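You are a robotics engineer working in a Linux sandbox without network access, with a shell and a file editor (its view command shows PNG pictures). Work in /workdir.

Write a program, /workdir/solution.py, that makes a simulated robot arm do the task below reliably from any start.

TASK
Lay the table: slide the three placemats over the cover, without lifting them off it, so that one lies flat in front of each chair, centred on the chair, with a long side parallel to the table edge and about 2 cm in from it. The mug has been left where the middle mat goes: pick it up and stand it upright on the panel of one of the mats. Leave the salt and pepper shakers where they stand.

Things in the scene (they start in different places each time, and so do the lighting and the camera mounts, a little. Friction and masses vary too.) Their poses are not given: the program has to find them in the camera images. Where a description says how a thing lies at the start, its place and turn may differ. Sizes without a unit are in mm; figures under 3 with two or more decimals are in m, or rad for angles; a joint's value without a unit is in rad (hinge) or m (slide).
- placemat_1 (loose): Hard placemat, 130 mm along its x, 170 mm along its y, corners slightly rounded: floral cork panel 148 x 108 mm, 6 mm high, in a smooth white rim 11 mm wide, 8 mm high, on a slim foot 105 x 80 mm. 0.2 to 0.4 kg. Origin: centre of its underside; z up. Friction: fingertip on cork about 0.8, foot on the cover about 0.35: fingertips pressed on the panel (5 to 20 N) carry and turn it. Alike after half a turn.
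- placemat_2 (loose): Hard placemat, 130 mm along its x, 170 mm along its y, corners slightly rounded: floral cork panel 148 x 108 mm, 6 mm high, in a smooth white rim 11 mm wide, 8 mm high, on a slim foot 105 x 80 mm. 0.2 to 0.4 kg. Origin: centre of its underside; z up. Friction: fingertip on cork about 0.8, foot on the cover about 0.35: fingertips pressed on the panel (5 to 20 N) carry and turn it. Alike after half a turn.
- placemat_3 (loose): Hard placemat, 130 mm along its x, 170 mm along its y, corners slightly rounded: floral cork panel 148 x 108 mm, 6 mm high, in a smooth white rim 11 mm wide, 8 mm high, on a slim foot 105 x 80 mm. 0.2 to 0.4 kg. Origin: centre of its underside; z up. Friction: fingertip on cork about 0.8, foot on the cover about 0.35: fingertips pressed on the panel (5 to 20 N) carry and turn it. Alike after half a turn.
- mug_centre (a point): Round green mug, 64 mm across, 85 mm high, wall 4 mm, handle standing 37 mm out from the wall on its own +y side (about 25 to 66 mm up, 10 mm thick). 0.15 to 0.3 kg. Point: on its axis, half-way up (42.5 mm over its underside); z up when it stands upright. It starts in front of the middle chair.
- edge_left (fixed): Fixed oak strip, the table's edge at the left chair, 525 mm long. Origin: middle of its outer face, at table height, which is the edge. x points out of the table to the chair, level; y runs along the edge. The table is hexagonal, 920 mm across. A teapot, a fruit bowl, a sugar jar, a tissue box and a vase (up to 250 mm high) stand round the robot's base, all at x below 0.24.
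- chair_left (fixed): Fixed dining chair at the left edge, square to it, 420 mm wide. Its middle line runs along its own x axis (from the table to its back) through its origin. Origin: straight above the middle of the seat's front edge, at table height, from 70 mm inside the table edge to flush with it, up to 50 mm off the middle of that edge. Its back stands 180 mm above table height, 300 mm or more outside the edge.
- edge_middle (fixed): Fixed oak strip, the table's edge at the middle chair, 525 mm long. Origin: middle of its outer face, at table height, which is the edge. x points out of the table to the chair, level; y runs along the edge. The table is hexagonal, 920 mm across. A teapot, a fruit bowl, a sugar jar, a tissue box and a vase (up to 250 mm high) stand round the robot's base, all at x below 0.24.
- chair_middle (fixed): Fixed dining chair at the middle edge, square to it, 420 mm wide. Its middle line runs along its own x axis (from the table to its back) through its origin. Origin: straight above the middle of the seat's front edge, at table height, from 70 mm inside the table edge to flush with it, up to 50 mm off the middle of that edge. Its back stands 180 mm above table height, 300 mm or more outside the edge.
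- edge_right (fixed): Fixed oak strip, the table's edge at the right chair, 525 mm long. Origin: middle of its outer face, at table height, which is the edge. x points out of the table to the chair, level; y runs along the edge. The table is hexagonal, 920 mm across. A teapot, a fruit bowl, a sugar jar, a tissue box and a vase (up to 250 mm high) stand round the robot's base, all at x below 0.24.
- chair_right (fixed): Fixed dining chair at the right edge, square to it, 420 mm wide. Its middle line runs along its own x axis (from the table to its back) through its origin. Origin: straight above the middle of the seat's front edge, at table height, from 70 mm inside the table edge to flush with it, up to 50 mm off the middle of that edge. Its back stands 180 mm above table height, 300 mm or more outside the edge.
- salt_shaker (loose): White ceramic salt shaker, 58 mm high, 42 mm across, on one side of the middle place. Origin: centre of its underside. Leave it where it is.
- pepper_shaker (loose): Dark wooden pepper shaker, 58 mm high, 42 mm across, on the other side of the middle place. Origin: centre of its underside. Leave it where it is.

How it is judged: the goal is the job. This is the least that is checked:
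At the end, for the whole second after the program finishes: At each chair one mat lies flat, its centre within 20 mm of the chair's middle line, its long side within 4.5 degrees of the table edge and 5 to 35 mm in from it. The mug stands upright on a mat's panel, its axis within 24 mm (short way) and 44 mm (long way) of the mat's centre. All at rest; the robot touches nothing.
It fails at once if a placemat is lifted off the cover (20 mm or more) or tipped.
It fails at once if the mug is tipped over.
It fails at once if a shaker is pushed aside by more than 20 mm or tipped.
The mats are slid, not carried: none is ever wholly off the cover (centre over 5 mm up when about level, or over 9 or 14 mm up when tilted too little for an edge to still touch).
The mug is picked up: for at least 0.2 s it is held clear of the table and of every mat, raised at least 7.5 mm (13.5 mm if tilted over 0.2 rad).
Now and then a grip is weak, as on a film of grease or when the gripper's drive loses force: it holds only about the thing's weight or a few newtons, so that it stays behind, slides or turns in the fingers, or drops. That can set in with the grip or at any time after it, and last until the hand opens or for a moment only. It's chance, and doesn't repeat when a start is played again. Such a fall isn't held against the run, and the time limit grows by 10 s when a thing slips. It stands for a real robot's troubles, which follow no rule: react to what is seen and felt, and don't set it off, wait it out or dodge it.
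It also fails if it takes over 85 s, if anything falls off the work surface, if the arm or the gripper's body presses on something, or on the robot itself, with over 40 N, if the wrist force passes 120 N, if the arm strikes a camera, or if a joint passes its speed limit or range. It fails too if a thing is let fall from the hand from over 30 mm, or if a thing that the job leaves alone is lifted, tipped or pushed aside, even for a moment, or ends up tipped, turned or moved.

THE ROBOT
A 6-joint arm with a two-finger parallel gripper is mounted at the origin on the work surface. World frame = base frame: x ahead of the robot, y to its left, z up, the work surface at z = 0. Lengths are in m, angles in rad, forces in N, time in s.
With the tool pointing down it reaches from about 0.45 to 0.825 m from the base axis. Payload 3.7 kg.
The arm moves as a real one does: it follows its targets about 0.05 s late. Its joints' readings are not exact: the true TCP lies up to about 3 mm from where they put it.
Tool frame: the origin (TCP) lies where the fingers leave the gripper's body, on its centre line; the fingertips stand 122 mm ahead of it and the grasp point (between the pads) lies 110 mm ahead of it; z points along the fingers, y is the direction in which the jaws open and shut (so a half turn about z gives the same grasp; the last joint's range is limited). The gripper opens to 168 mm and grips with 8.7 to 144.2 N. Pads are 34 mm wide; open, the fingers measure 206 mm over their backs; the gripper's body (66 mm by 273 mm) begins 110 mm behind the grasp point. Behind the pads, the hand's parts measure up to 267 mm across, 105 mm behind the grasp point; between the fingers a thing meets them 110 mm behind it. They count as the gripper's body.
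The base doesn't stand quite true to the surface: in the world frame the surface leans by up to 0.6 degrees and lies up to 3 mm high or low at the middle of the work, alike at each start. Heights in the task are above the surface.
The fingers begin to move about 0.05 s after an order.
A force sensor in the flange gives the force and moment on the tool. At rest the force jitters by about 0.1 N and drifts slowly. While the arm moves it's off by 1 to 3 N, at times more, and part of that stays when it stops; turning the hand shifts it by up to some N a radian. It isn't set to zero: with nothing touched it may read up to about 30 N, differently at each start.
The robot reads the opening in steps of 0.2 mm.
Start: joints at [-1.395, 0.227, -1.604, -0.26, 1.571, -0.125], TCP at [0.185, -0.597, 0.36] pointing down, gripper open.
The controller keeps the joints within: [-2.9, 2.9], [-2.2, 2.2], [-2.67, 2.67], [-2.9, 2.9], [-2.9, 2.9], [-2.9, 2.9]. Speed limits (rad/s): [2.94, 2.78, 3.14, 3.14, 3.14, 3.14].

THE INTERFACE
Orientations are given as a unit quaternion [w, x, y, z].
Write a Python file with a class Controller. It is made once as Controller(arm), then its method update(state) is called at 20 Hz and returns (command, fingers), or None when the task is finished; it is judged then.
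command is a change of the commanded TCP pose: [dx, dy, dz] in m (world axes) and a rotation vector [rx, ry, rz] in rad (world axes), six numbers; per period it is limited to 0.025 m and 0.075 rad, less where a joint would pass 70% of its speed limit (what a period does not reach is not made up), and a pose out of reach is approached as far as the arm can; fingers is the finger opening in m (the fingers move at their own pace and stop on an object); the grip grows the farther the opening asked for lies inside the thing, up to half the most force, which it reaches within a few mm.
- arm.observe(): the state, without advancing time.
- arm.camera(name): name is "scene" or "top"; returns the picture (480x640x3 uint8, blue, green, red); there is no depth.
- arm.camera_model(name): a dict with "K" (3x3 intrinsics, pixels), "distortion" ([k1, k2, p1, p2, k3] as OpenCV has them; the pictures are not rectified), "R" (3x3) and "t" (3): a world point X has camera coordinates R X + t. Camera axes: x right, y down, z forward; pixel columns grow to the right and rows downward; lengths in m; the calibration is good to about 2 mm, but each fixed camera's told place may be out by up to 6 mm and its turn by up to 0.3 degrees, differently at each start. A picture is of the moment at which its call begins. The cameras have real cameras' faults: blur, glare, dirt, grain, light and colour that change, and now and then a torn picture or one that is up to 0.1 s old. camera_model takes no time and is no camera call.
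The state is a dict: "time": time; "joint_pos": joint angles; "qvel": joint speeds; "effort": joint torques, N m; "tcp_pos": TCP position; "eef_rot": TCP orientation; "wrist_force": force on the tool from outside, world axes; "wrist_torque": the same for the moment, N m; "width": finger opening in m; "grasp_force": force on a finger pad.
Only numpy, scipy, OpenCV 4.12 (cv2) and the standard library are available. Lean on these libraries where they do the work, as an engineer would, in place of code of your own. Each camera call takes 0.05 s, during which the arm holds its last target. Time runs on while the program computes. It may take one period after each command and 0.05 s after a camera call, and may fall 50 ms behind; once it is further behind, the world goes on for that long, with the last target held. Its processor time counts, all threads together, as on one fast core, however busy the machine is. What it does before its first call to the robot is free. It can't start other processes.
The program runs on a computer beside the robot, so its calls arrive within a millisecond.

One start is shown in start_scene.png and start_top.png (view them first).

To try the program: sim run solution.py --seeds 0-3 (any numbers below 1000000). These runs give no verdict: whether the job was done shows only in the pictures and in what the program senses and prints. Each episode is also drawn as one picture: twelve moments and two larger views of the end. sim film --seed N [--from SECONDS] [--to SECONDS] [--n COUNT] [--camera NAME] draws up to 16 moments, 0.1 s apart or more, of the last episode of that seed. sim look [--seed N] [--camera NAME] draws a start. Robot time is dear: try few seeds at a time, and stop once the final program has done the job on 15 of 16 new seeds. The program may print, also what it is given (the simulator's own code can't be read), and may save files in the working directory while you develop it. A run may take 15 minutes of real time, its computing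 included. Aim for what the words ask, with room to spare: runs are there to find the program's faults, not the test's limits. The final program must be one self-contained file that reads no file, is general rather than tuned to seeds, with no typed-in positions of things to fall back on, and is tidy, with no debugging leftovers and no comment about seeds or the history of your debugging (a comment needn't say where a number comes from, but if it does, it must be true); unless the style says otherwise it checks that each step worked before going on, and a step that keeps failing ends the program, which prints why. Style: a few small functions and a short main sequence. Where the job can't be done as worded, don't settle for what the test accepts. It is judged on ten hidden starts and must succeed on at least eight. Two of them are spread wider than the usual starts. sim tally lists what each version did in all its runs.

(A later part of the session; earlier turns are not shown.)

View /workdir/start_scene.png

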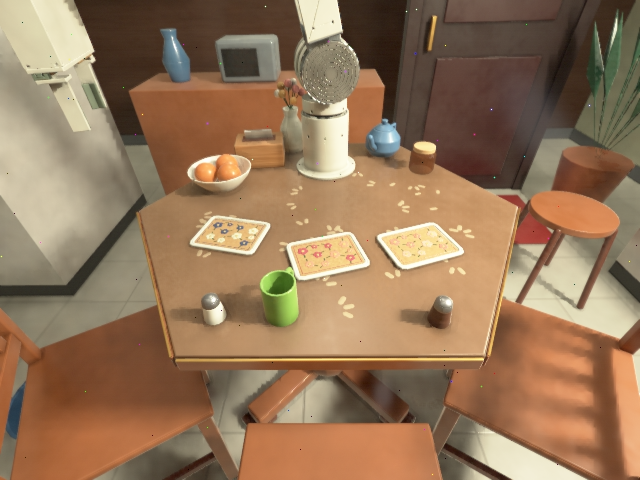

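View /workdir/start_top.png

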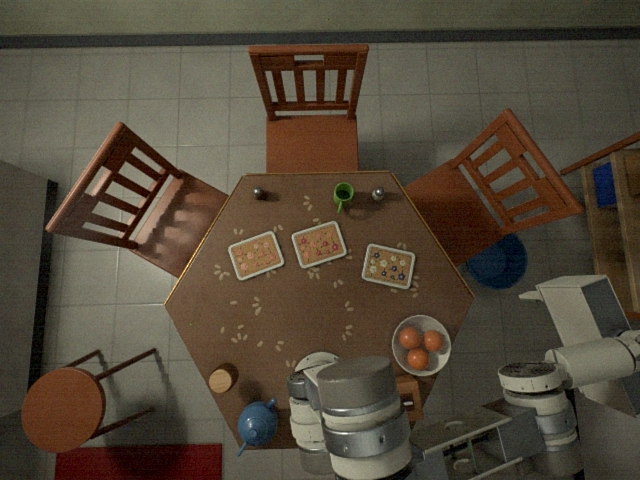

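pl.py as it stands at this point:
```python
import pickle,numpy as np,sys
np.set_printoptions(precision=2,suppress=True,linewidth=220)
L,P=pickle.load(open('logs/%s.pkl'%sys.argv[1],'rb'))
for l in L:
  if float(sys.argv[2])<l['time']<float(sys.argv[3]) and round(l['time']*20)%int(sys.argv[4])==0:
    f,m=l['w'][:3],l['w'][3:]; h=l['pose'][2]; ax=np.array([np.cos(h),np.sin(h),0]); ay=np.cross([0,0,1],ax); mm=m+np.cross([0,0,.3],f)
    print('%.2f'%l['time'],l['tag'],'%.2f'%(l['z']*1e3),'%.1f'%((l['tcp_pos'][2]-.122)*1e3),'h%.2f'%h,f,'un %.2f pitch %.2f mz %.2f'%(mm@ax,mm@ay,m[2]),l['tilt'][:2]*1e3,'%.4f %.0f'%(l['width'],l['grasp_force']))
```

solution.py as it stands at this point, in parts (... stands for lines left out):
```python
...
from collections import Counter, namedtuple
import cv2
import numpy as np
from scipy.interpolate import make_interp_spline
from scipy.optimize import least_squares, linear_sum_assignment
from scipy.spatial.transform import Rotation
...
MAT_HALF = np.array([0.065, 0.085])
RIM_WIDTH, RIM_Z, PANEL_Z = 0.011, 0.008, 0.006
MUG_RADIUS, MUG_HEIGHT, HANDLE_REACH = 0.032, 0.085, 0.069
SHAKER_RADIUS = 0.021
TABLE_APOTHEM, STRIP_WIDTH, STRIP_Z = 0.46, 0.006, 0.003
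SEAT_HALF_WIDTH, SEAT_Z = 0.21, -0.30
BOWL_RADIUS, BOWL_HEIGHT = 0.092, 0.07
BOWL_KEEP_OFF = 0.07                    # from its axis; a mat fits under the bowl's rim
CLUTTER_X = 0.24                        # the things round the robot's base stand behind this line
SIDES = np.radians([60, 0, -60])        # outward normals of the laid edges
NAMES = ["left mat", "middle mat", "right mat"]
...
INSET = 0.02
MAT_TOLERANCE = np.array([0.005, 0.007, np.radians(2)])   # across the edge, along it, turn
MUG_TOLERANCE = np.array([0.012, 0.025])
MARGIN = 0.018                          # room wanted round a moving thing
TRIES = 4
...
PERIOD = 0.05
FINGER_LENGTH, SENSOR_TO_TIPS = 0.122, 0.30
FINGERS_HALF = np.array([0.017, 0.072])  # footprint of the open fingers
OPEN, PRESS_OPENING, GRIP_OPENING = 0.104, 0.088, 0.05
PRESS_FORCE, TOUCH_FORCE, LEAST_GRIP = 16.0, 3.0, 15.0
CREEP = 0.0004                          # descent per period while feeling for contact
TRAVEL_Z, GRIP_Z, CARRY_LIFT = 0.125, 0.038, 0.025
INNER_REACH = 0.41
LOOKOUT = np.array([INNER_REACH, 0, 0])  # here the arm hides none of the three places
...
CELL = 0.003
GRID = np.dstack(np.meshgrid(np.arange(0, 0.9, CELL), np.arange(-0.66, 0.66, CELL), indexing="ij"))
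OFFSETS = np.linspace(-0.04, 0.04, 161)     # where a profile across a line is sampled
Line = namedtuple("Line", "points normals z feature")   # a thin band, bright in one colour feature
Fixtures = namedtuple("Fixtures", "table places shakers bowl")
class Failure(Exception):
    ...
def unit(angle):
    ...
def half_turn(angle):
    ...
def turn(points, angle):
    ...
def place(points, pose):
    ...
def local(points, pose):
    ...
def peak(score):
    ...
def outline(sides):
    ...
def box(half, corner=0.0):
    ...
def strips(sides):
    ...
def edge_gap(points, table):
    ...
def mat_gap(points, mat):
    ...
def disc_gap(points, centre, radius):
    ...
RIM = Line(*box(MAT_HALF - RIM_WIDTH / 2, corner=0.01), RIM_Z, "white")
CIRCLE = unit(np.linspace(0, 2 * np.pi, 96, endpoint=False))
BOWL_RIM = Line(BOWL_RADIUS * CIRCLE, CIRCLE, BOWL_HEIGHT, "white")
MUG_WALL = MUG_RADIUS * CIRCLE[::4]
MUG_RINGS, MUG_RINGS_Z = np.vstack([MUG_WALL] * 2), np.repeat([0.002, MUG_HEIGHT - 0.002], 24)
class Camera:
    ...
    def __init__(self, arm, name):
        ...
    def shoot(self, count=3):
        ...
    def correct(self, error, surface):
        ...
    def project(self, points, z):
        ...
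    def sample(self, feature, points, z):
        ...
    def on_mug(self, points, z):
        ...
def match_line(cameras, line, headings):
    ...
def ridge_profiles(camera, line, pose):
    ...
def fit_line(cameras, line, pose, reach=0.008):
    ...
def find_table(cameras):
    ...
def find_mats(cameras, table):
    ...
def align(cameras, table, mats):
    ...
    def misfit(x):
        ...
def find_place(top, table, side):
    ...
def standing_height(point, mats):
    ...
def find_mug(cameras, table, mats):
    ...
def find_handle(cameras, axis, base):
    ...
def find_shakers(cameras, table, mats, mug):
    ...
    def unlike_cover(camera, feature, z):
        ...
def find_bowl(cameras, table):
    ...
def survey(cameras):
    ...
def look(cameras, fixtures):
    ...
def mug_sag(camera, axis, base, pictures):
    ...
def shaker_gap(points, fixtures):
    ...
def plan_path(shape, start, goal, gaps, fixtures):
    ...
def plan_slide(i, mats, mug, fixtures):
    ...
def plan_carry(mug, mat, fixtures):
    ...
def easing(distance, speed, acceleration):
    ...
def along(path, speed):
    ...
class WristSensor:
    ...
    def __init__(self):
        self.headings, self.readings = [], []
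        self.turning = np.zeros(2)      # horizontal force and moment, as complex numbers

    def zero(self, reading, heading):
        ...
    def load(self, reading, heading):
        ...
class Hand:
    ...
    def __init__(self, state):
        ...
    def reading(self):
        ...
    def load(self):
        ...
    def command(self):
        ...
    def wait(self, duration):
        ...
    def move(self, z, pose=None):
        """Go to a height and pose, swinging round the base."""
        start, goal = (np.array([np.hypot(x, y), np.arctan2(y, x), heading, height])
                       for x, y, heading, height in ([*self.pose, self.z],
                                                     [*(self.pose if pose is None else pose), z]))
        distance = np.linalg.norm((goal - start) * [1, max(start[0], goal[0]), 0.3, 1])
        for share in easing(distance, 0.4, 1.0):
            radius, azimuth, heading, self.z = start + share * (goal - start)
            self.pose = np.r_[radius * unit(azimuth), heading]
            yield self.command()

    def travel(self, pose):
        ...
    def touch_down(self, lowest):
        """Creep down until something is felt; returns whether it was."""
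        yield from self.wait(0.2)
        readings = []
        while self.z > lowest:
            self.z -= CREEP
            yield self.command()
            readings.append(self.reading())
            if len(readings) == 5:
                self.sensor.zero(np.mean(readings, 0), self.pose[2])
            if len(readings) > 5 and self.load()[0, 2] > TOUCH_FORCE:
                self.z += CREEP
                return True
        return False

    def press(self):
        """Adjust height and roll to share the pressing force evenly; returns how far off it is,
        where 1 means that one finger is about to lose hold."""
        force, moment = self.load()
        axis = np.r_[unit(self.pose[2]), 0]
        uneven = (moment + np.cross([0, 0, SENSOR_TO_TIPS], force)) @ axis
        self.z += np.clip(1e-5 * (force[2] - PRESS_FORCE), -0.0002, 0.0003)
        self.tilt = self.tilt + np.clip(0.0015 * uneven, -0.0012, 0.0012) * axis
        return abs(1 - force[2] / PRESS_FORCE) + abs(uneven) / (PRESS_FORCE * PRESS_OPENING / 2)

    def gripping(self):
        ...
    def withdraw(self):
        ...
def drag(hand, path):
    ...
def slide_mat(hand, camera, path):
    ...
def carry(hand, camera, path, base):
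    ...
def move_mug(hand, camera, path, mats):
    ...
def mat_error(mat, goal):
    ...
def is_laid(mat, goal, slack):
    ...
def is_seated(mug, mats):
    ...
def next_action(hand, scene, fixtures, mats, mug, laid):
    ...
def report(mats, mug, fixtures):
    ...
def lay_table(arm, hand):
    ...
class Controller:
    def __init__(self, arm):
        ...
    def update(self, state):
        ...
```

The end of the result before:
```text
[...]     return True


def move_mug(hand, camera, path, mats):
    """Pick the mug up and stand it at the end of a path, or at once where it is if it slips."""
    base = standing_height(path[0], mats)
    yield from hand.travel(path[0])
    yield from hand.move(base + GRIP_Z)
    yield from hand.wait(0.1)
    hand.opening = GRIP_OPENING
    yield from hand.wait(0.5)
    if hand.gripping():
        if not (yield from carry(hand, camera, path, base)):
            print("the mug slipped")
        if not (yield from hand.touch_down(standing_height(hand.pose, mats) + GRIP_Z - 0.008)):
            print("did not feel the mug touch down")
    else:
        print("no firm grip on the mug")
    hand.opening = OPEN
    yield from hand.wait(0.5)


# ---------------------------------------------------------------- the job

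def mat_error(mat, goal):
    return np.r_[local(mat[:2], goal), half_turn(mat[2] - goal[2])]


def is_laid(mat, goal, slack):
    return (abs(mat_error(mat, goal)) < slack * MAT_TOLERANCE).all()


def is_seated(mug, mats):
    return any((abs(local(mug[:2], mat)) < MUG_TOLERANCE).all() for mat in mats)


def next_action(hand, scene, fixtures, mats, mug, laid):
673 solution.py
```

```bash
cd /workdir; python3 - <<'E'
s=open('solution.py').read()
def rep(a,b):
    global s
    assert s.count(a)==1,a
    s=s.replace(a,b)
rep('''        """Creep down until something is felt; returns whether it was."""''','''        """Creep down until something is felt; returns whether it was.

        The sensor is zeroed on the first few readings; until then only a firm push counts.
        """''')
rep('''        readings = []
        while self.z > lowest:''','''        readings = [self.reading()]
        while self.z > lowest:''')
rep('''            if len(readings) == 5:
                self.sensor.zero(np.mean(readings, 0), self.pose[2])
            if len(readings) > 5 and self.load()[0, 2] > TOUCH_FORCE:
''','''            if len(readings) == 6:
                self.sensor.zero(np.mean(readings, 0), self.pose[2])
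            push = self.load() if len(readings) >= 6 else (readings[-1] - readings[0]) / 2
            if push[0, 2] > TOUCH_FORCE:
''')
rep('''        start, goal = (np.array([np.hypot(x, y), np.arctan2(y, x), heading, height])
                       for x, y, heading, height in ([*self.pose, self.z],
                                                     [*(self.pose if pose is None else pose), z]))
''','''        start, goal = polar(self.pose, self.z), polar(self.pose if pose is None else pose, z)
''')
rep('''def peak(''','''def polar(pose, z):
    return np.array([np.hypot(pose[0], pose[1]), np.arctan2(pose[1], pose[0]), pose[2], z])


def peak(''')
open('solution.py','w').write(s)
t=open('slip_tail.py').read()
t=t.replace("        try:","        if _n[0]==1 and k==WHEN+BACK: hand.opening=GRIP_OPENING\n        try:")
open('slip_tail.py','w').write(t)
E
(cat solution.py dbg_tail.py slip_tail.py; echo 'WHEN=30;BACK=5') > slip.py; sim run slip.py --seeds 13;(cat solution.py dbg_tail.py slip_tail.py; echo 'WHEN=52;BACK=999') > slip.py; sim run slip.py --seeds 11
```

```text
seed 13: ran (71.62 s, 2.22 s of it while the program computed)
  peaks (forces smoothed over 0.04 s; joint_speed as a share of its limit): {'wrist_N': 27.61, 'joint_speed': 0.42}
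  printed:
    id 37087
    0.0 [-55.7 163.5 -81.7] [-176.7  -21.2    0.5] [-118.3  -55.6   47. ] mug [168.9   3.2] 80.0
       -> right mat
         touch True 1.6 tilt [0. 0. 0.]
         trim 10.4 [-6.5  0.3  0. ] 0.83
         trim 11.3 [-0.7  1.   0. ] 0.83
    14.6 [-55.7 163.5 -81.7] [-176.7  -21.2    0.5] [-0.8  0.4  0.7] mug [169.1   3.2] 80.0
       -> left mat
         touch True 3.2 tilt [-9.9  7.3  0. ]
         trim 26.4 [-9.5  0.9 -9.6] 0.83
         trim 27.8 [-1.1 -2.6  0. ] 0.82
    31.2 [-1.3 -1.4 -0. ] [-176.7  -21.2    0.5] [-0.8  0.4  0.7] mug [168.9   3.2] 80.0
       -> mug
    [-3] -5 1 -1 0 LOOSEN 36.675
    9 19 [-12] inf [inf] carry end 37.975
    the mug slipped
         touch False 29.8 tilt [-7.   8.3  0. ]
    did not feel the mug touch down
    45.6 [-1.4 -1.2 -0.2] [-177.   -20.3   -3.7] [-0.8  0.4  0.9] mug [ 95.6 -81.7] 88.0
       -> mug
    [-2] -3 1 0 1 1 0 2 1 1 1 1 carry end 53.125
         touch True 45.4 tilt [-7.   8.3  0. ]
    59.0 [-1.3 -1.4 -0. ] [-177.5  -19.8   -5. ] [-0.9  0.3  0.5] mug [-1.2 -0.3] 88.0
       -> middle mat
         touch True 1.2 tilt [-7.   8.3  0. ]
         trim 67.3 [-1.1 -3.   0. ] 0.93
    69.8 [-1.4 -1.2 -0.2] [-1.3 -2.2 -0.4] [-0.9  0.3  0.5] mug [-1.2 -0.2] 88.0
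    the table is laid
    left mat: 21 mm in from the edge, 1 mm off the chair's middle, turned 0.2 deg
    middle mat: 21 mm in from the edge, 2 mm off the chair's middle, turned 0.4 deg
    right mat: 21 mm in from the edge, 0 mm off the chair's middle, turned 0.5 deg
    mug: 1 mm from its mat's centre
seed 13 drawn, picture: /workdir/pics/film_30_13.png
1 run
seed 11: ran (62.83 s, 1.93 s of it while the program computed)
  peaks (forces smoothed over 0.04 s; joint_speed as a share of its limit): {'wrist_N': 25.75, 'joint_speed': 0.32}
  printed:
    id 118654
    0.0 [-74.2  69.1 -35.3] [-217.8  -66.8    8.1] [-45.2 -98.8  68.7] mug [212.5  23.5] 140.0
       -> right mat
         touch True 1.2 tilt [0. 0. 0.]
         trim 10.4 [-1.7 -0.1  0. ] 0.94
    13.7 [-74.2  69.1 -35.3] [-217.4  -66.8    8.1] [-2.6 -0.3  0.3] mug [212.   23.7] 140.0
       -> left mat
         touch True 2.8 tilt [-4.5  7.2  0. ]
         trim 22.0 [-0.3  1.7  0. ] 0.83
    25.3 [-0.2  2.8 -0.8] [-217.4  -66.8    8.1] [-2.6 -0.3  0.3] mug [212.1  23.5] 140.0
       -> mug
    [-2] -4 -0 -1 -1 0 2 1 3 LOOSEN 31.8083
    2 23 [20] carry end 32.3583
    the mug slipped
         touch False 35.8 tilt [-5.5  7.   0. ]
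    did not feel the mug touch down
    39.1 [-0.2  2.8 -0.8] [-217.4  -66.8    8.1] [-2.9  0.5  0.3] mug [-22.5  56.3] 132.0
       -> middle mat
         touch True 1.2 tilt [-5.5  7.   0. ]
         trim 47.1 [-1.1 -2.2  0. ] 0.94
    49.6 [-0.2  2.8 -0.8] [-2.1 -1.7 -0.3] [-2.9  0.5  0.3] mug [-22.6  56. ] 132.0
       -> mug
    [-2] -3 1 0 0 -2 -1 carry end 55.4667
         touch True 45.4 tilt [-0.6  8.   0. ]
    61.1 [-0.2  2.8 -0.8] [-2.1 -1.7 -0.3] [-2.5 -0.6  0.3] mug [-1.   3.5] 132.0
    the table is laid
    left mat: 20 mm in from the edge, 3 mm off the chair's middle, turned 0.8 deg
    middle mat: 22 mm in from the edge, 2 mm off the chair's middle, turned 0.3 deg
    right mat: 23 mm in from the edge, 1 mm off the chair's middle, turned 0.3 deg
    mug: 4 mm from its mat's centre
seed 11 drawn, picture: /workdir/pics/film_31_11.png
1 run
```

```bash
cd /workdir; python3 pl.py 37087 21 26.5 2; python3 pl.py 37087 36.5 38.4 2 | awk '{print $1,$(NF-1),$NF}'| tr '\n' ';'; sim film --seed 13 --from 36.5 --to 44 --n 12
```

View /workdir/pics/film_30_13.png

```text
21.02 press 2.24 4.0 h-0.37 [0.78 0.24 4.84] un 0.42 pitch 0.12 mz -0.08 [-3.    4.59] 0.0881 2
21.07 press 2.23 3.9 h-0.36 [-2.93 -1.5  14.18] un -0.31 pitch 0.13 mz -0.16 [-3.43  4.75] 0.0881 7
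21.12 press 2.32 3.9 h-0.36 [-7.01 -3.   24.95] un -1.00 pitch 0.05 mz -0.31 [-4.55  5.18] 0.0881 12
21.18 press 2.39 3.9 h-0.36 [-4.93  0.03 23.38] un -1.20 pitch 0.05 mz -0.33 [-5.67  5.6 ] 0.0881 12
21.23 press 2.50 3.9 h-0.35 [-5.66  0.01 26.92] un -0.99 pitch -0.01 mz -0.35 [-6.8   6.02] 0.0881 14
21.27 press 2.52 3.9 h-0.35 [-1.51 -0.58 18.16] un 0.37 pitch 0.10 mz -0.19 [-6.28  5.83] 0.0881 9
21.32 press 2.46 4.0 h-0.35 [2.05 1.02 9.52] un 0.42 pitch 0.16 mz -0.16 [-5.69  5.62] 0.0881 5
21.38 press 2.39 4.0 h-0.34 [0.66 1.21 9.24] un 0.55 pitch 0.01 mz -0.12 [-4.91  5.34] 0.0881 4
21.43 press 2.29 4.0 h-0.34 [-0.62  1.47  5.74] un 0.39 pitch -0.06 mz -0.00 [-4.36  5.14] 0.0881 3
21.48 press 2.17 4.0 h-0.33 [0.06 2.24 4.88] un 0.22 pitch -0.06 mz -0.04 [-4.05  5.03] 0.0881 2
21.52 press 2.14 3.9 h-0.33 [-3.38 -0.23 12.77] un 0.04 pitch 0.02 mz -0.18 [-4.    5.01] 0.0881 6
21.57 press 2.21 3.9 h-0.32 [-7.29 -0.85 23.11] un -0.98 pitch -0.01 mz -0.38 [-5.13  5.4 ] 0.0881 12
21.62 press 2.28 3.9 h-0.32 [-6.47  1.3  22.51] un -1.05 pitch -0.10 mz -0.41 [-6.27  5.78] 0.0881 11
21.68 press 2.39 3.9 h-0.31 [-6.91  1.87 27.32] un -1.23 pitch -0.06 mz -0.46 [-7.41  6.15] 0.0881 14
21.73 press 2.46 3.9 h-0.30 [-4.29  0.27 22.78] un -0.17 pitch -0.19 mz -0.31 [-7.66  6.23] 0.0881 11
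21.77 press 2.41 3.9 h-0.30 [ 0.95  2.15 11.19] un 0.66 pitch -0.01 mz -0.10 [-6.72  5.93] 0.0881 6
21.82 press 2.36 4.0 h-0.29 [-0.14  1.88 10.7 ] un 0.59 pitch -0.02 mz -0.09 [-5.88  5.68] 0.0881 5
21.88 press 2.28 4.0 h-0.28 [-1.31  1.75  7.82] un 0.46 pitch -0.02 mz -0.02 [-5.21  5.48] 0.0881 4
21.93 press 2.17 4.0 h-0.28 [-1.07  2.56  5.32] un 0.25 pitch -0.10 mz 0.01 [-4.85  5.37] 0.0881 3
21.98 press 2.10 3.9 h-0.27 [-2.01  1.79  8.94] un 0.30 pitch -0.02 mz -0.08 [-4.41  5.25] 0.0881 4
22.02 press 2.12 3.9 h-0.27 [-6.29  0.61 18.52] un -0.71 pitch -0.05 mz -0.30 [-5.44  5.53] 0.0881 9
22.07 press 2.21 3.9 h-0.26 [-6.71  1.87 24.57] un -1.15 pitch 0.04 mz -0.44 [-6.6   5.85] 0.0881 12
22.12 press 2.30 3.9 h-0.25 [-6.6   1.9  25.03] un -1.08 pitch 0.01 mz -0.44 [-7.76  6.16] 0.0881 13
22.18 press 2.40 3.9 h-0.25 [-5.54  0.06 25.85] un -0.54 pitch 0.04 mz -0.36 [-8.54  6.36] 0.0881 13
22.23 press 2.39 3.9 h-0.24 [-0.77  0.7  14.87] un 0.83 pitch 0.16 mz -0.10 [-7.37  6.07] 0.0881 8
22.27 press 2.33 3.9 h-0.24 [-0.09  2.39  9.94] un 0.42 pitch 0.02 mz -0.08 [-6.77  5.92] 0.0881 5
22.32 press 2.27 3.9 h-0.23 [-1.5   2.12 10.09] un 0.57 pitch -0.10 mz -0.03 [-5.94  5.72] 0.0881 5
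22.38 press 2.17 4.0 h-0.22 [-0.91  2.2   6.25] un 0.30 pitch 0.01 mz 0.00 [-5.5   5.61] 0.0881 3
22.43 press 2.08 3.9 h-0.22 [-2.07  2.49  6.78] un 0.36 pitch -0.18 mz 0.01 [-4.97  5.49] 0.0881 3
22.48 press 2.05 3.9 h-0.21 [-4.17  1.15 13.48] un -0.05 pitch -0.12 mz -0.18 [-5.05  5.51] 0.0881 7
22.52 press 2.11 3.9 h-0.20 [-7.28  1.61 21.97] un -0.99 pitch -0.15 mz -0.40 [-6.22  5.76] 0.0881 11
22.57 press 2.21 3.9 h-0.19 [-8.55  3.04 25.86] un -1.37 pitch -0.31 mz -0.47 [-7.4   5.99] 0.0881 13
22.62 press 2.31 3.8 h-0.18 [-8.62  2.03 25.77] un -1.04 pitch -0.34 mz -0.44 [-8.58  6.21] 0.0881 13
22.68 press 2.37 3.8 h-0.17 [-5.74  1.01 22.07] un -0.15 pitch -0.19 mz -0.29 [-8.8   6.25] 0.0881 11
22.73 press 2.34 3.9 h-0.16 [-1.19  2.06 13.19] un 0.67 pitch -0.03 mz -0.07 [-7.81  6.09] 0.0881 7
22.77 press 2.25 3.9 h-0.14 [0.43 3.72 6.71] un 0.18 pitch 0.02 mz -0.09 [-7.55  6.05] 0.0881 3
22.82 press 2.19 3.9 h-0.13 [-0.63  3.78 10.65] un 0.47 pitch -0.08 mz -0.10 [-6.85  5.94] 0.0881 6
22.88 press 2.16 3.9 h-0.12 [-1.63  2.19 12.09] un 0.76 pitch 0.02 mz -0.04 [-5.71  5.79] 0.0881 6
22.93 press 2.13 3.8 h-0.11 [-2.62  1.55 13.25] un 0.62 pitch -0.07 mz -0.08 [-4.8   5.68] 0.0881 7
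22.98 press 2.17 3.8 h-0.11 [-6.89  1.95 20.65] un -0.70 pitch -0.18 mz -0.30 [-5.84  5.8 ] 0.0881 10
23.02 press 2.30 3.8 h-0.10 [-9.47  2.47 28.04] un -1.36 pitch -0.27 mz -0.50 [-7.04  5.92] 0.0881 14
23.07 press 2.32 3.8 h-0.09 [-6.15  2.24 18.57] un -1.04 pitch -0.15 mz -0.38 [-8.23  6.04] 0.0881 10
23.12 press 2.35 3.8 h-0.08 [-5.69  0.98 18.86] un -0.29 pitch -0.17 mz -0.25 [-8.66  6.08] 0.0881 10
23.18 press 2.28 3.9 h-0.06 [-1.13  2.19  9.13] un 0.45 pitch -0.11 mz -0.11 [-7.98  6.03] 0.0881 4
23.23 press 2.17 3.9 h-0.05 [-1.84  2.33  5.35] un 0.36 pitch -0.36 mz -0.06 [-7.44  5.99] 0.0881 3
23.27 press 2.14 3.8 h-0.04 [-2.38  3.01 12.12] un 0.69 pitch -0.12 mz -0.06 [-6.41  5.94] 0.0881 6
23.32 press 2.12 3.8 h-0.03 [-3.36  1.23 14.18] un 0.71 pitch -0.12 mz -0.04 [-5.34  5.89] 0.0881 7
23.38 press 2.15 3.8 h-0.02 [-6.1   2.14 18.93] un -0.41 pitch -0.17 mz -0.26 [-5.95  5.91] 0.0881 10
23.43 press 2.24 3.8 h-0.01 [-8.56  1.97 25.72] un -1.02 pitch -0.17 mz -0.45 [-7.15  5.94] 0.0881 13
23.48 press 2.26 3.8 h0.00 [-5.9   1.41 17.55] un -0.79 pitch -0.08 mz -0.38 [-8.34  5.95] 0.0881 9
23.52 press 2.25 3.8 h0.02 [-5.19  1.01 15.26] un -0.16 pitch -0.24 mz -0.23 [-8.58  5.95] 0.0881 8
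23.57 press 2.17 3.8 h0.03 [-2.34  1.51  8.07] un 0.53 pitch -0.32 mz -0.09 [-7.78  5.96] 0.0881 4
23.62 press 2.08 3.8 h0.04 [-3.06  2.49  7.06] un 0.42 pitch -0.26 mz 0.02 [-7.15  5.98] 0.0881 4
23.68 press 2.09 3.8 h0.06 [-4.21  0.59 16.56] un 0.78 pitch -0.22 mz -0.08 [-5.98  6.03] 0.0881 9
23.73 press 2.11 3.7 h0.07 [-4.84  1.55 17.9 ] un 0.02 pitch -0.09 mz -0.21 [-5.95  6.04] 0.0881 9
23.77 press 2.18 3.7 h0.09 [-8.12  1.78 23.56] un -0.85 pitch -0.20 mz -0.38 [-7.14  5.95] 0.0881 12
23.82 press 2.19 3.7 h0.10 [-6.13  1.1  16.63] un -0.74 pitch -0.17 mz -0.32 [-8.25  5.85] 0.0881 9
23.88 press 2.19 3.7 h0.12 [-5.9   0.51 15.92] un -0.26 pitch -0.25 mz -0.24 [-8.63  5.81] 0.0881 8
23.93 press 2.13 3.7 h0.14 [-3.65  0.02  9.77] un 0.69 pitch -0.53 mz -0.07 [-7.59  5.94] 0.0881 5
23.98 press 2.04 3.7 h0.15 [-3.08  1.94  7.67] un 0.42 pitch -0.25 mz -0.03 [-6.97  6.02] 0.0881 4
24.02 press 2.02 3.7 h0.16 [-2.94  0.72 13.38] un 0.53 pitch -0.02 mz -0.11 [-6.18  6.14] 0.0881 7
24.07 press 2.05 3.7 h0.18 [-6.32  1.36 19.22] un -0.38 pitch -0.03 mz -0.24 [-6.74  6.05] 0.0881 10
24.12 press 2.06 3.7 h0.20 [-6.05  0.97 16.91] un -0.65 pitch -0.15 mz -0.30 [-7.7   5.87] 0.0881 9
24.18 press 2.09 3.6 h0.21 [-7.45  0.49 18.92] un -0.66 pitch -0.40 mz -0.29 [-8.67  5.68] 0.0881 9
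24.23 press 2.08 3.6 h0.23 [-5.53  0.71 15.35] un -0.17 pitch -0.28 mz -0.21 [-8.91  5.63] 0.0881 8
24.27 press 2.03 3.6 h0.24 [-3.33  0.92 10.65] un 0.39 pitch -0.23 mz -0.09 [-8.33  5.77] 0.0881 6
24.32 press 1.97 3.6 h0.26 [-2.83  1.37 10.1 ] un 0.39 pitch -0.02 mz -0.06 [-7.76  5.91] 0.0881 5
24.38 press 1.93 3.6 h0.28 [-2.94  0.82 11.83] un 0.41 pitch -0.03 mz -0.08 [-7.17  6.07] 0.0881 6
24.43 press 1.91 3.6 h0.30 [-4.54  0.78 14.69] un 0.17 pitch -0.17 mz -0.14 [-6.92  6.14] 0.0881 7
24.48 press 1.92 3.6 h0.32 [-6.5   0.96 16.78] un -0.21 pitch -0.35 mz -0.19 [-7.21  6.05] 0.0881 8
24.52 press 1.93 3.6 h0.35 [-6.57  0.67 16.45] un -0.27 pitch -0.31 mz -0.20 [-7.59  5.92] 0.0881 8
24.57 press 1.91 3.5 h0.38 [-5.9   0.69 14.47] un -0.24 pitch -0.25 mz -0.17 [-7.92  5.8 ] 0.0881 8
24.62 press 1.88 3.5 h0.41 [-5.23  0.24 13.36] un -0.06 pitch -0.22 mz -0.15 [-8.    5.77] 0.0881 7
24.68 press 1.86 3.5 h0.44 [-5.62  0.77 14.05] un -0.30 pitch -0.24 mz -0.14 [-8.4   5.59] 0.0881 7
24.73 press 1.86 3.5 h0.47 [-5.26 -0.36 15.09] un 0.04 pitch -0.19 mz -0.14 [-8.35  5.61] 0.0881 8
24.77 press 1.84 3.4 h0.50 [-5.21  0.23 14.47] un -0.06 pitch -0.23 mz -0.12 [-8.43  5.57] 0.0881 7
24.82 press 1.83 3.4 h0.53 [-5.96  0.25 14.98] un -0.20 pitch -0.37 mz -0.09 [-8.69  5.43] 0.0881 7
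24.88 press 1.82 3.4 h0.57 [-4.89 -0.19 14.5 ] un 0.11 pitch -0.28 mz -0.06 [-8.54  5.52] 0.0881 7
24.93 press 1.80 3.3 h0.60 [-4.24  1.47 14.38] un -0.18 pitch 0.07 mz -0.06 [-8.77  5.37] 0.0881 7
24.98 press 1.77 3.3 h0.63 [-4.3   1.28 13.38] un -0.17 pitch 0.09 mz -0.04 [-8.99  5.23] 0.0881 7
25.02 press 1.74 3.3 h0.66 [-3.85  0.46 12.7 ] un 0.17 pitch -0.06 mz -0.00 [-8.78  5.38] 0.0881 7
25.07 press 1.71 3.2 h0.68 [-4.54  1.53 13.37] un -0.16 pitch -0.01 mz 0.00 [-8.98  5.23] 0.0881 7
25.12 press 1.69 3.2 h0.71 [-3.62  0.3  13.87] un 0.26 pitch -0.00 mz 0.02 [-8.68  5.47] 0.0881 7
25.18 press 1.68 3.2 h0.74 [-4.6   0.16 14.28] un 0.10 pitch -0.22 mz 0.01 [-8.56  5.57] 0.0881 7
25.23 press 1.65 3.1 h0.77 [-4.95 -0.42 13.24] un 0.11 pitch -0.41 mz 0.04 [-8.43  5.69] 0.0881 7
25.27 press 1.61 3.1 h0.79 [-4.54  1.17 12.66] un -0.17 pitch 0.04 mz 0.05 [-8.62  5.51] 0.0881 7
25.32 press 1.58 3.1 h0.82 [-4.31  0.5  12.46] un -0.05 pitch -0.04 mz 0.07 [-8.67  5.45] 0.0881 7
25.38 press 1.55 3.0 h0.84 [-4.84 -0.1  13.06] un -0.05 pitch -0.25 mz 0.09 [-8.72  5.4 ] 0.0881 7
25.43 press 1.53 3.0 h0.86 [-4.76 -0.67 14.21] un 0.10 pitch -0.33 mz 0.11 [-8.61  5.53] 0.0881 7
25.48 press 1.51 3.0 h0.88 [-3.95 -0.56 14.26] un 0.27 pitch -0.16 mz 0.13 [-8.35  5.83] 0.0881 7
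25.52 press 1.50 2.9 h0.91 [-4.93 -1.27 14.19] un 0.15 pitch -0.50 mz 0.15 [-8.2   6.01] 0.0881 7
25.57 press 1.46 2.9 h0.92 [-5.37 -0.49 12.68] un -0.21 pitch -0.39 mz 0.17 [-8.39  5.77] 0.0881 7
25.62 press 1.43 2.9 h0.94 [-4.43 -1.65 12.49] un 0.12 pitch -0.50 mz 0.19 [-8.27  5.93] 0.0881 7
25.68 press 1.41 2.8 h0.96 [-4.93 -1.07 14.24] un -0.04 pitch -0.37 mz 0.20 [-8.31  5.88] 0.0881 7
25.73 press 1.39 2.8 h0.97 [-4.26 -0.37 14.22] un -0.00 pitch -0.09 mz 0.20 [-8.31  5.87] 0.0881 7
25.77 press 1.38 2.8 h0.99 [-4.39 -0.04 14.5 ] un -0.11 pitch -0.04 mz 0.22 [-8.4   5.74] 0.0881 7
25.82 press 1.36 2.8 h1.00 [-4.05 -0.79 14.49] un 0.10 pitch -0.18 mz 0.24 [-8.32  5.87] 0.0881 7
25.88 press 1.35 2.8 h1.01 [-4.86 -0.13 14.49] un -0.17 pitch -0.14 mz 0.24 [-8.46  5.65] 0.0881 7
25.93 press 1.32 2.7 h1.02 [-4.78 -0.42 13.64] un -0.16 pitch -0.23 mz 0.25 [-8.59  5.45] 0.0881 7
25.98 press 1.30 2.7 h1.03 [-4.27 -0.27 13.57] un 0.05 pitch -0.12 mz 0.26 [-8.55  5.51] 0.0881 7
26.02 press 1.28 2.7 h1.04 [-4.51 -0.26 14.4 ] un 0.13 pitch -0.13 mz 0.27 [-8.45  5.67] 0.0881 7
26.07 press 1.27 2.7 h1.04 [-5.16 -0.29 15.15] un 0.01 pitch -0.26 mz 0.27 [-8.44  5.68] 0.0881 8
26.12 press 1.25 2.7 h1.04 [-4.95 -0.23 13.87] un 0.00 pitch -0.25 mz 0.29 [-8.44  5.69] 0.0881 7
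26.18 press 1.23 2.7 h1.05 [-4.43 -0.11 14.17] un 0.09 pitch -0.12 mz 0.28 [-8.38  5.8 ] 0.0881 7
26.23 press 1.22 2.7 h1.05 [-4.43 -0.44 14.75] un 0.18 pitch -0.17 mz 0.29 [-8.24  6.03] 0.0881 7
26.27 press 1.21 2.7 h1.05 [-4.32 -0.05 14.81] un 0.15 pitch -0.11 mz 0.30 [-8.13  6.23] 0.0881 8
26.32 press 1.19 2.7 h1.05 [-4.04  0.81 13.91] un -0.00 pitch -0.06 mz 0.29 [-8.13  6.23] 0.0881 7
26.38 press 1.16 2.7 h1.05 [-3.5   1.31 13.06] un -0.13 pitch -0.11 mz 0.27 [-8.23  6.06] 0.0881 6
26.43 press 1.13 2.7 h1.05 [-3.43  1.3  12.91] un -0.14 pitch -0.10 mz 0.27 [-8.33  5.88] 0.0881 6
36.58 0.0621 72;36.62 0.0621 72;36.67 0.0621 72;36.73 0.0621 72;36.77 0.0641 0;36.88 0.0653 0;36.92 0.0655 0;36.98 0.0655 0;37.02 0.0655 0;37.08 0.0621 0;37.17 0.0521 0;37.23 0.0508 0;37.27 0.0502 0;37.33 0.0501 0;37.52 0.0501 0;37.58 0.0501 0;37.62 0.0501 0;37.67 0.0501 0;37.73 0.0501 0;37.83 0.0501 0;37.88 0.0501 0;37.92 0.0501 0;37.98 0.0501 0;38.17 0.0501 0;38.23 0.0501 0;38.27 0.0501 0;38.33 0.0501 0;38.38 0.0501 0;picture: /workdir/pics/part_1_13.png
```

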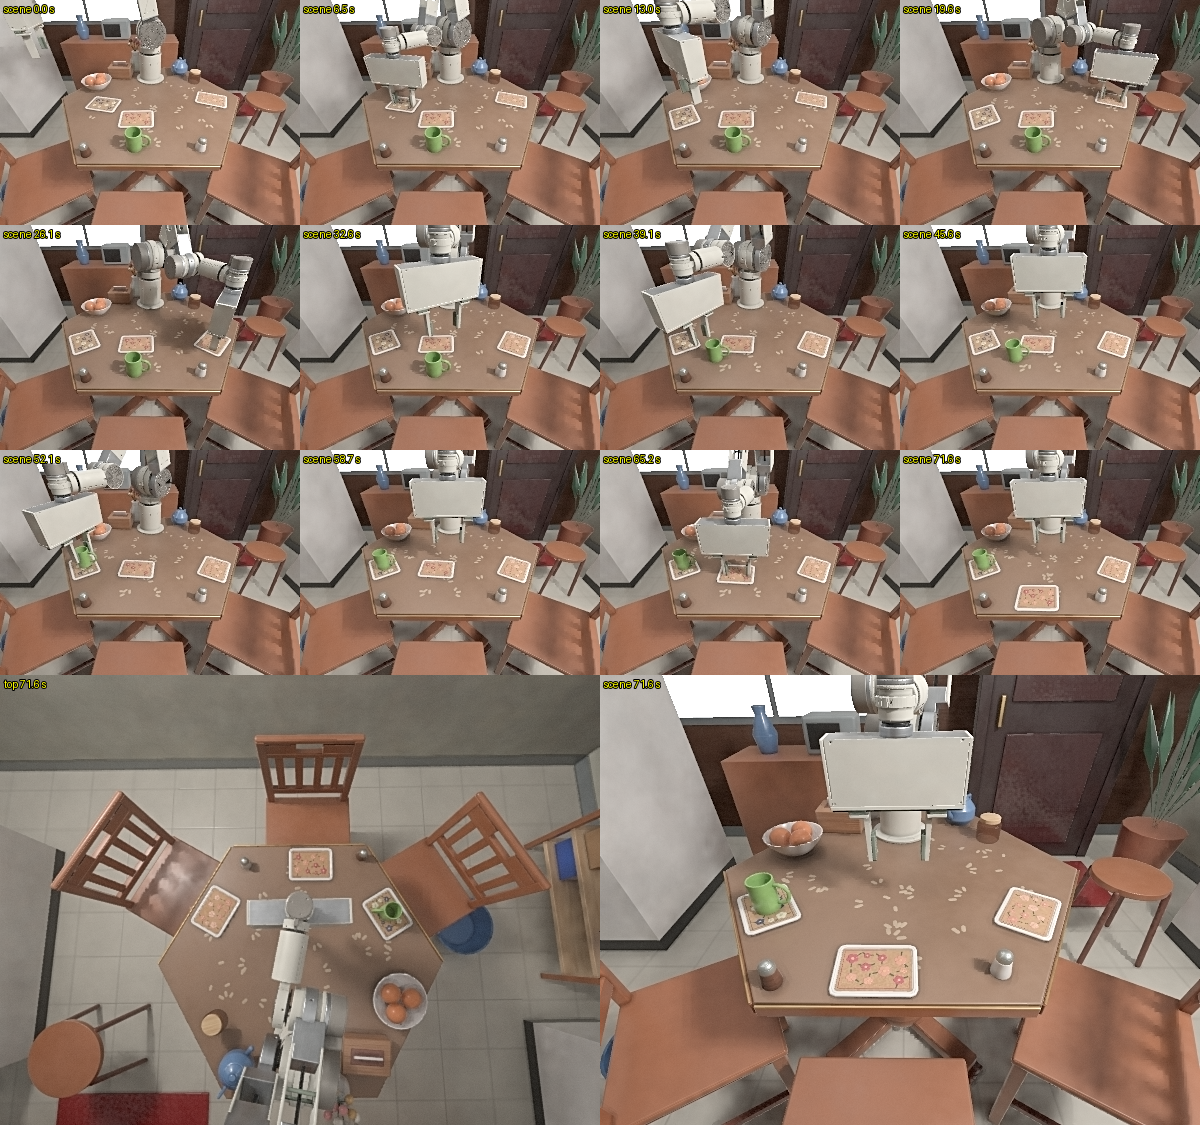

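```bash
cd /workdir; cat > o.py <<'E'
import pickle,glob,numpy as np,itertools,sys
for f in sys.argv[1:]:
  L,P=pickle.load(open(f,'rb')); o=[]
  for k,g in itertools.groupby(L,lambda l:l['tag']):
    g=list(g)
    if k and len(g)>20: F=np.array([l['w'][2] for l in g[8:]]); o.append('%.1fs %.1f+-%.1f[%.0f,%.0f]'%(len(g)/20,F.mean(),F.std(),F.min(),F.max()))
  print(f,*o,sep='  ')
E
python3 o.py logs/{37087,118654,60786,79341,2782,5853}.pkl
sed -i 's/np.clip(1e-5 \* (force/np.clip(7e-6 * (force/; s/np.clip(0.0015 \* uneven, -0.0012, 0.0012)/np.clip(0.0009 * uneven, -0.0008, 0.0008)/' solution.py; cat solution.py dbg_tail.py > dbg.py; sim run dbg.py --seeds 12-13 | grep -E 'seed|trim|laid|stop|peaks'; python3 o.py logs/{37087,60786}.pkl
```

```text
logs/37087.pkl  4.4s 14.3+-2.1[9,19]  8.1s 14.9+-5.3[4,28]  4.1s 13.8+-1.9[10,19]
logs/118654.pkl  3.8s 14.1+-2.4[9,18]  3.5s 14.7+-1.5[8,17]  3.7s 12.9+-2.1[8,19]
logs/60786.pkl  5.2s 14.4+-2.5[7,21]  6.0s 14.7+-4.3[5,30]  4.9s 14.3+-2.4[6,20]
logs/79341.pkl  4.7s 14.5+-2.5[7,21]  5.8s 14.9+-3.7[4,29]  4.5s 13.3+-1.5[10,19]
logs/2782.pkl  5.8s 14.4+-3.0[4,21]  6.8s 14.8+-4.0[4,30]  5.2s 13.4+-1.6[10,19]
logs/5853.pkl  4.5s 14.7+-2.3[7,22]  4.2s 14.4+-1.8[10,18]  3.4s 13.6+-2.5[3,17]
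seed 12: ran (57.71 s, 1.76 s of it while the program computed)
  peaks (forces smoothed over 0.04 s; joint_speed as a share of its limit): {'wrist_N': 27.12, 'joint_speed': 0.31}
         trim 11.1 [-13.8   1.5   3.2] 0.78
         trim 12.3 [-0.4  1.5  0.5] 0.84
         trim 25.1 [-3.6 -4.5 -0.2] 0.82
         trim 26.1 [-1.1 -2.6  0. ] 0.83
         trim 52.4 [-0.5 -4.4  0. ] 0.88
         trim 53.4 [ 0.6 -1.1  0. ] 0.89
    the table is laid
seed 13: ran (56.28 s, 1.88 s of it while the program computed)
  peaks (forces smoothed over 0.04 s; joint_speed as a share of its limit): {'wrist_N': 25.69, 'joint_speed': 0.4}
         trim 10.4 [-6.7  0.7  0. ] 0.84
         trim 11.3 [-0.2  0.8  0. ] 0.83
         trim 25.5 [-2.9 -1.7 -3.7] 0.83
         trim 26.6 [-0.9 -2.2 -0.3] 0.84
         trim 52.0 [-1.7 -2.8  0.5] 0.93
    the table is laid
seed 12 drawn, picture: /workdir/pics/film_33_12.png
seed 13 drawn, picture: /workdir/pics/film_33_13.png
logs/37087.pkl  4.3s 13.4+-1.9[10,18]  7.0s 13.9+-3.7[5,25]  3.4s 11.7+-1.8[4,15]
logs/60786.pkl  5.0s 13.6+-2.3[9,16]  5.7s 13.8+-2.7[8,28]  5.1s 12.3+-2.0[5,20]
```

```bash
cd /workdir; cat > e.py <<'E'
import pickle,sys
from solution import *
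np.set_printoptions(precision=1,suppress=True,linewidth=200)
L,P=pickle.load(open('logs/60786.pkl','rb')); T=np.array([.270,.0033,-.003]); O=box(MAT_HALF,.005)[0]
for l in L[::2]:
  if l['tag'] and l['time']<12.3: print('%.1f'%l['time'],l['pose']*[1e3,1e3,57.3],'gap %.1f'%(edge_gap(place(O,l['pose']),T).min()*1e3),turn(l['w'][:2],1.047),'%.1f mz %.2f z %.2f'%(l['w'][2],l['w'][5],l['z']*1e3))
E
python3 e.py; sim film --seed 12 --from 6.5 --to 12.5 --n 6 --camera scene
```

```text
7.1 [ 358.4 -282.     8.5] gap 67.5 [-7.3 -2.3] 26.2 mz 0.13 z 1.25
7.2 [ 358.4 -282.     8.5] gap 67.5 [2.7 0.5] 6.8 mz -0.06 z 1.19
7.3 [ 358.4 -282.     8.5] gap 67.5 [0.9 0.6] 7.6 mz -0.02 z 1.06
7.4 [ 358.7 -282.1    8.3] gap 67.3 [-1.2  0.3] 10.3 mz -0.03 z 0.94
7.5 [ 359.2 -282.2    7.9] gap 66.7 [-1.7  0. ] 8.7 mz 0.09 z 0.85
7.6 [ 360.4 -282.5    6.8] gap 65.4 [-2.4 -0.7] 10.1 mz 0.09 z 0.75
7.7 [ 362.6 -283.1    4.9] gap 63.2 [-2.1 -1.9] 10.2 mz 0.12 z 0.67
7.8 [ 365.1 -283.7    2.7] gap 60.7 [-2.3 -1.6] 9.0 mz 0.12 z 0.58
7.9 [ 368.3 -284.6   -0. ] gap 57.8 [-2.5 -2.8] 12.3 mz 0.19 z 0.51
8.0 [ 372.4 -285.7   -3.5] gap 54.3 [-1.6 -2.2] 10.3 mz 0.20 z 0.44
8.1 [ 376.1 -286.8   -6.7] gap 51.5 [-1.6 -1.8] 8.9 mz 0.16 z 0.34
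8.2 [ 378.9 -287.6   -9. ] gap 49.7 [-2.3 -1.4] 11.5 mz 0.27 z 0.27
8.3 [ 382.8 -288.7  -12.3] gap 47.3 [-2.7 -3.6] 15.8 mz 0.38 z 0.25
8.4 [ 387.3 -290.   -16. ] gap 44.8 [-1.4 -1.9] 10.1 mz 0.33 z 0.19
8.5 [ 390.9 -291.1  -19. ] gap 42.8 [-1.6 -2.3] 12.0 mz 0.34 z 0.11
8.6 [ 395.3 -292.5  -22.5] gap 40.7 [-1.9 -3. ] 12.7 mz 0.46 z 0.07
8.7 [ 400.2 -294.1  -26.5] gap 38.8 [-1.4 -2.7] 10.3 mz 0.45 z -0.00
8.8 [ 403.8 -295.3  -29.3] gap 37.5 [-1.7 -2. ] 12.3 mz 0.46 z -0.06
8.9 [ 407.4 -296.6  -32.1] gap 36.5 [-2.1 -3.1] 15.6 mz 0.59 z -0.08
9.0 [ 412.3 -298.3  -35.8] gap 35.3 [-1.6 -3.2] 12.0 mz 0.61 z -0.12
9.1 [ 416.  -299.8  -38.6] gap 34.6 [-1.4 -2.6] 10.7 mz 0.57 z -0.19
9.2 [ 419.9 -301.3  -41.5] gap 33.9 [-2.4 -3.1] 15.4 mz 0.69 z -0.21
9.3 [ 423.8 -302.9  -44.2] gap 33.3 [-2.3 -2.3] 12.4 mz 0.68 z -0.26
9.4 [ 427.6 -304.6  -46.8] gap 32.8 [-3.  -3.2] 14.1 mz 0.73 z -0.30
9.5 [ 431.6 -306.4  -49.4] gap 32.1 [-2.6 -2.8] 13.4 mz 0.74 z -0.32
9.6 [ 434.6 -307.9  -51.3] gap 31.6 [-2.5 -1.9] 14.1 mz 0.77 z -0.35
9.7 [ 437.6 -309.5  -53.1] gap 30.9 [-3.3 -3.3] 15.7 mz 0.83 z -0.36
9.8 [ 440.8 -311.2  -54.9] gap 30.1 [-3.6 -2.3] 13.2 mz 0.83 z -0.39
9.9 [ 443.8 -313.   -56.4] gap 29.1 [-3.2 -2.6] 14.1 mz 0.83 z -0.42
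10.0 [ 446.4 -314.7  -57.6] gap 27.9 [-3.8 -2.6] 15.1 mz 0.85 z -0.43
10.1 [ 448.7 -316.3  -58.6] gap 26.6 [-4.2 -2.9] 15.0 mz 0.85 z -0.44
10.2 [ 450.7 -317.8  -59.3] gap 25.3 [-4.3 -2.4] 15.2 mz 0.84 z -0.46
10.3 [ 452.3 -319.1  -59.7] gap 24.0 [-4.2 -2.1] 15.5 mz 0.82 z -0.46
10.4 [ 453.5 -320.2  -59.9] gap 22.7 [-5.3 -2.5] 16.1 mz 0.82 z -0.46
10.5 [ 454.5 -321.1  -60.1] gap 21.6 [-5.3 -2.5] 15.8 mz 0.80 z -0.47
10.6 [ 455.1 -321.8  -60.1] gap 20.8 [-5.6 -2.1] 15.8 mz 0.80 z -0.47
10.7 [ 455.5 -322.2  -60.2] gap 20.3 [-5.4 -2.3] 15.9 mz 0.79 z -0.47
10.8 [ 455.7 -322.4  -60.2] gap 20.1 [-5.2 -2. ] 15.9 mz 0.79 z -0.47
10.9 [ 455.7 -322.4  -60.2] gap 20.1 [-5.1 -2. ] 15.6 mz 0.80 z -0.47
11.0 [ 455.7 -322.4  -60.2] gap 20.1 [-4.8 -2.2] 15.4 mz 0.78 z -0.48
11.3 [ 455.9 -322.9  -60.3] gap 19.4 [-5.5 -2.6] 15.5 mz 0.82 z -0.48
11.4 [ 456.2 -323.8  -60.5] gap 18.1 [-5.4 -2.3] 14.6 mz 0.82 z -0.51
11.5 [ 456.9 -325.6  -61. ] gap 15.7 [-5.3 -1.2] 14.4 mz 0.81 z -0.53
11.6 [ 457.7 -328.   -61.5] gap 12.4 [-4.8 -0. ] 13.9 mz 0.83 z -0.56
11.7 [ 458.7 -330.5  -62.1] gap 8.9 [-4.3  0.5] 13.9 mz 0.82 z -0.59
11.8 [ 459.5 -332.6  -62.7] gap 6.0 [-4.9 -0.1] 14.1 mz 0.81 z -0.61
11.9 [ 460.1 -334.3  -63.1] gap 3.6 [-4.6  0.1] 14.2 mz 0.82 z -0.64
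12.0 [ 460.5 -335.3  -63.3] gap 2.2 [-5.3  0.1] 15.5 mz 0.82 z -0.65
12.1 [ 460.5 -335.5  -63.4] gap 2.0 [-5.2  0.1] 16.3 mz 0.83 z -0.65
12.2 [ 460.5 -335.5  -63.4] gap 2.0 [-5.3 -0.1] 16.2 mz 0.88 z -0.64
picture: /workdir/pics/part_2_12.png
```

```bash
cd /workdir; sim run solution.py --seeds 100-103; sim run solution.py --seeds 104-107
```

```text
seed 100: ran (52.13 s, 1.77 s of it while the program computed)
  peaks (forces smoothed over 0.04 s; joint_speed as a share of its limit): {'wrist_N': 30.37, 'joint_speed': 0.34}
  printed:
    the table is laid
    left mat: 22 mm in from the edge, 1 mm off the chair's middle, turned 1.1 deg
    middle mat: 20 mm in from the edge, 2 mm off the chair's middle, turned 0.3 deg
    right mat: 20 mm in from the edge, 1 mm off the chair's middle, turned 0.7 deg
    mug: 1 mm from its mat's centre
seed 101: ran (53.88 s, 1.72 s of it while the program computed)
  peaks (forces smoothed over 0.04 s; joint_speed as a share of its limit): {'wrist_N': 23.16, 'joint_speed': 0.32}
  printed:
    the table is laid
    left mat: 20 mm in from the edge, 0 mm off the chair's middle, turned 0.6 deg
    middle mat: 22 mm in from the edge, 1 mm off the chair's middle, turned 0.8 deg
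    right mat: 20 mm in from the edge, 1 mm off the chair's middle, turned 0.8 deg
    mug: 2 mm from its mat's centre
seed 102: ran (53.52 s, 1.57 s of it while the program computed)
  peaks (forces smoothed over 0.04 s; joint_speed as a share of its limit): {'wrist_N': 22.24, 'joint_speed': 0.36}
  printed:
    the table is laid
    left mat: 22 mm in from the edge, 1 mm off the chair's middle, turned 0.7 deg
    middle mat: 22 mm in from the edge, 1 mm off the chair's middle, turned 0.1 deg
    right mat: 21 mm in from the edge, 2 mm off the chair's middle, turned 1.0 deg
    mug: 1 mm from its mat's centre
seed 103: ran (53.97 s, 1.87 s of it while the program computed)
  peaks (forces smoothed over 0.04 s; joint_speed as a share of its limit): {'wrist_N': 22.88, 'joint_speed': 0.38}
  printed:
    the table is laid
    left mat: 20 mm in from the edge, 0 mm off the chair's middle, turned 0.2 deg
    middle mat: 20 mm in from the edge, 0 mm off the chair's middle, turned 0.4 deg
    right mat: 20 mm in from the edge, 0 mm off the chair's middle, turned 0.5 deg
    mug: 4 mm from its mat's centre
seed 100 drawn, picture: /workdir/pics/film_37_100.png
seed 101 drawn, picture: /workdir/pics/film_37_101.png
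seed 102 drawn, picture: /workdir/pics/film_37_102.png
seed 103 drawn, picture: /workdir/pics/film_37_103.png
4 run
seed 104: ran (55.43 s, 1.58 s of it while the program computed)
  peaks (forces smoothed over 0.04 s; joint_speed as a share of its limit): {'wrist_N': 27.11, 'joint_speed': 0.31}
  printed:
    the table is laid
    left mat: 19 mm in from the edge, 1 mm off the chair's middle, turned 0.1 deg
    middle mat: 20 mm in from the edge, 0 mm off the chair's middle, turned 1.2 deg
    right mat: 20 mm in from the edge, 0 mm off the chair's middle, turned 0.5 deg
    mug: 6 mm from its mat's centre
seed 105: ran (85.54 s, 2.09 s of it while the program computed)
  peaks (forces smoothed over 0.04 s; joint_speed as a share of its limit): {'wrist_N': 27.5, 'joint_speed': 0.32}
  printed:
    the mug slipped
    the mug slipped
    the mug slipped
    the table is laid
    left mat: 19 mm in from the edge, 1 mm off the chair's middle, turned 0.5 deg
    middle mat: 22 mm in from the edge, 1 mm off the chair's middle, turned 0.5 deg
    right mat: 21 mm in from the edge, 0 mm off the chair's middle, turned 0.1 deg
    mug: 4 mm from its mat's centre
seed 106: ran (55.43 s, 1.68 s of it while the program computed)
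  peaks (forces smoothed over 0.04 s; joint_speed as a share of its limit): {'wrist_N': 21.24, 'joint_speed': 0.31}
  printed:
    the table is laid
    left mat: 20 mm in from the edge, 0 mm off the chair's middle, turned 0.6 deg
    middle mat: 21 mm in from the edge, 1 mm off the chair's middle, turned 0.1 deg
    right mat: 20 mm in from the edge, 1 mm off the chair's middle, turned 1.0 deg
    mug: 0 mm from its mat's centre
seed 107: ran (55.5 s, 1.45 s of it while the program computed)
  peaks (forces smoothed over 0.04 s; joint_speed as a share of its limit): {'wrist_N': 26.46, 'joint_speed': 0.36}
  printed:
    the table is laid
    left mat: 21 mm in from the edge, 0 mm off the chair's middle, turned 0.2 deg
    middle mat: 20 mm in from the edge, 1 mm off the chair's middle, turned 0.4 deg
    right mat: 21 mm in from the edge, 2 mm off the chair's middle, turned 0.6 deg
    mug: 5 mm from its mat's centre
seed 104 drawn, picture: /workdir/pics/film_41_104.png
seed 105 drawn, picture: /workdir/pics/film_41_105.png
seed 106 drawn, picture: /workdir/pics/film_41_106.png
seed 107 drawn, picture: /workdir/pics/film_41_107.png
4 run
```

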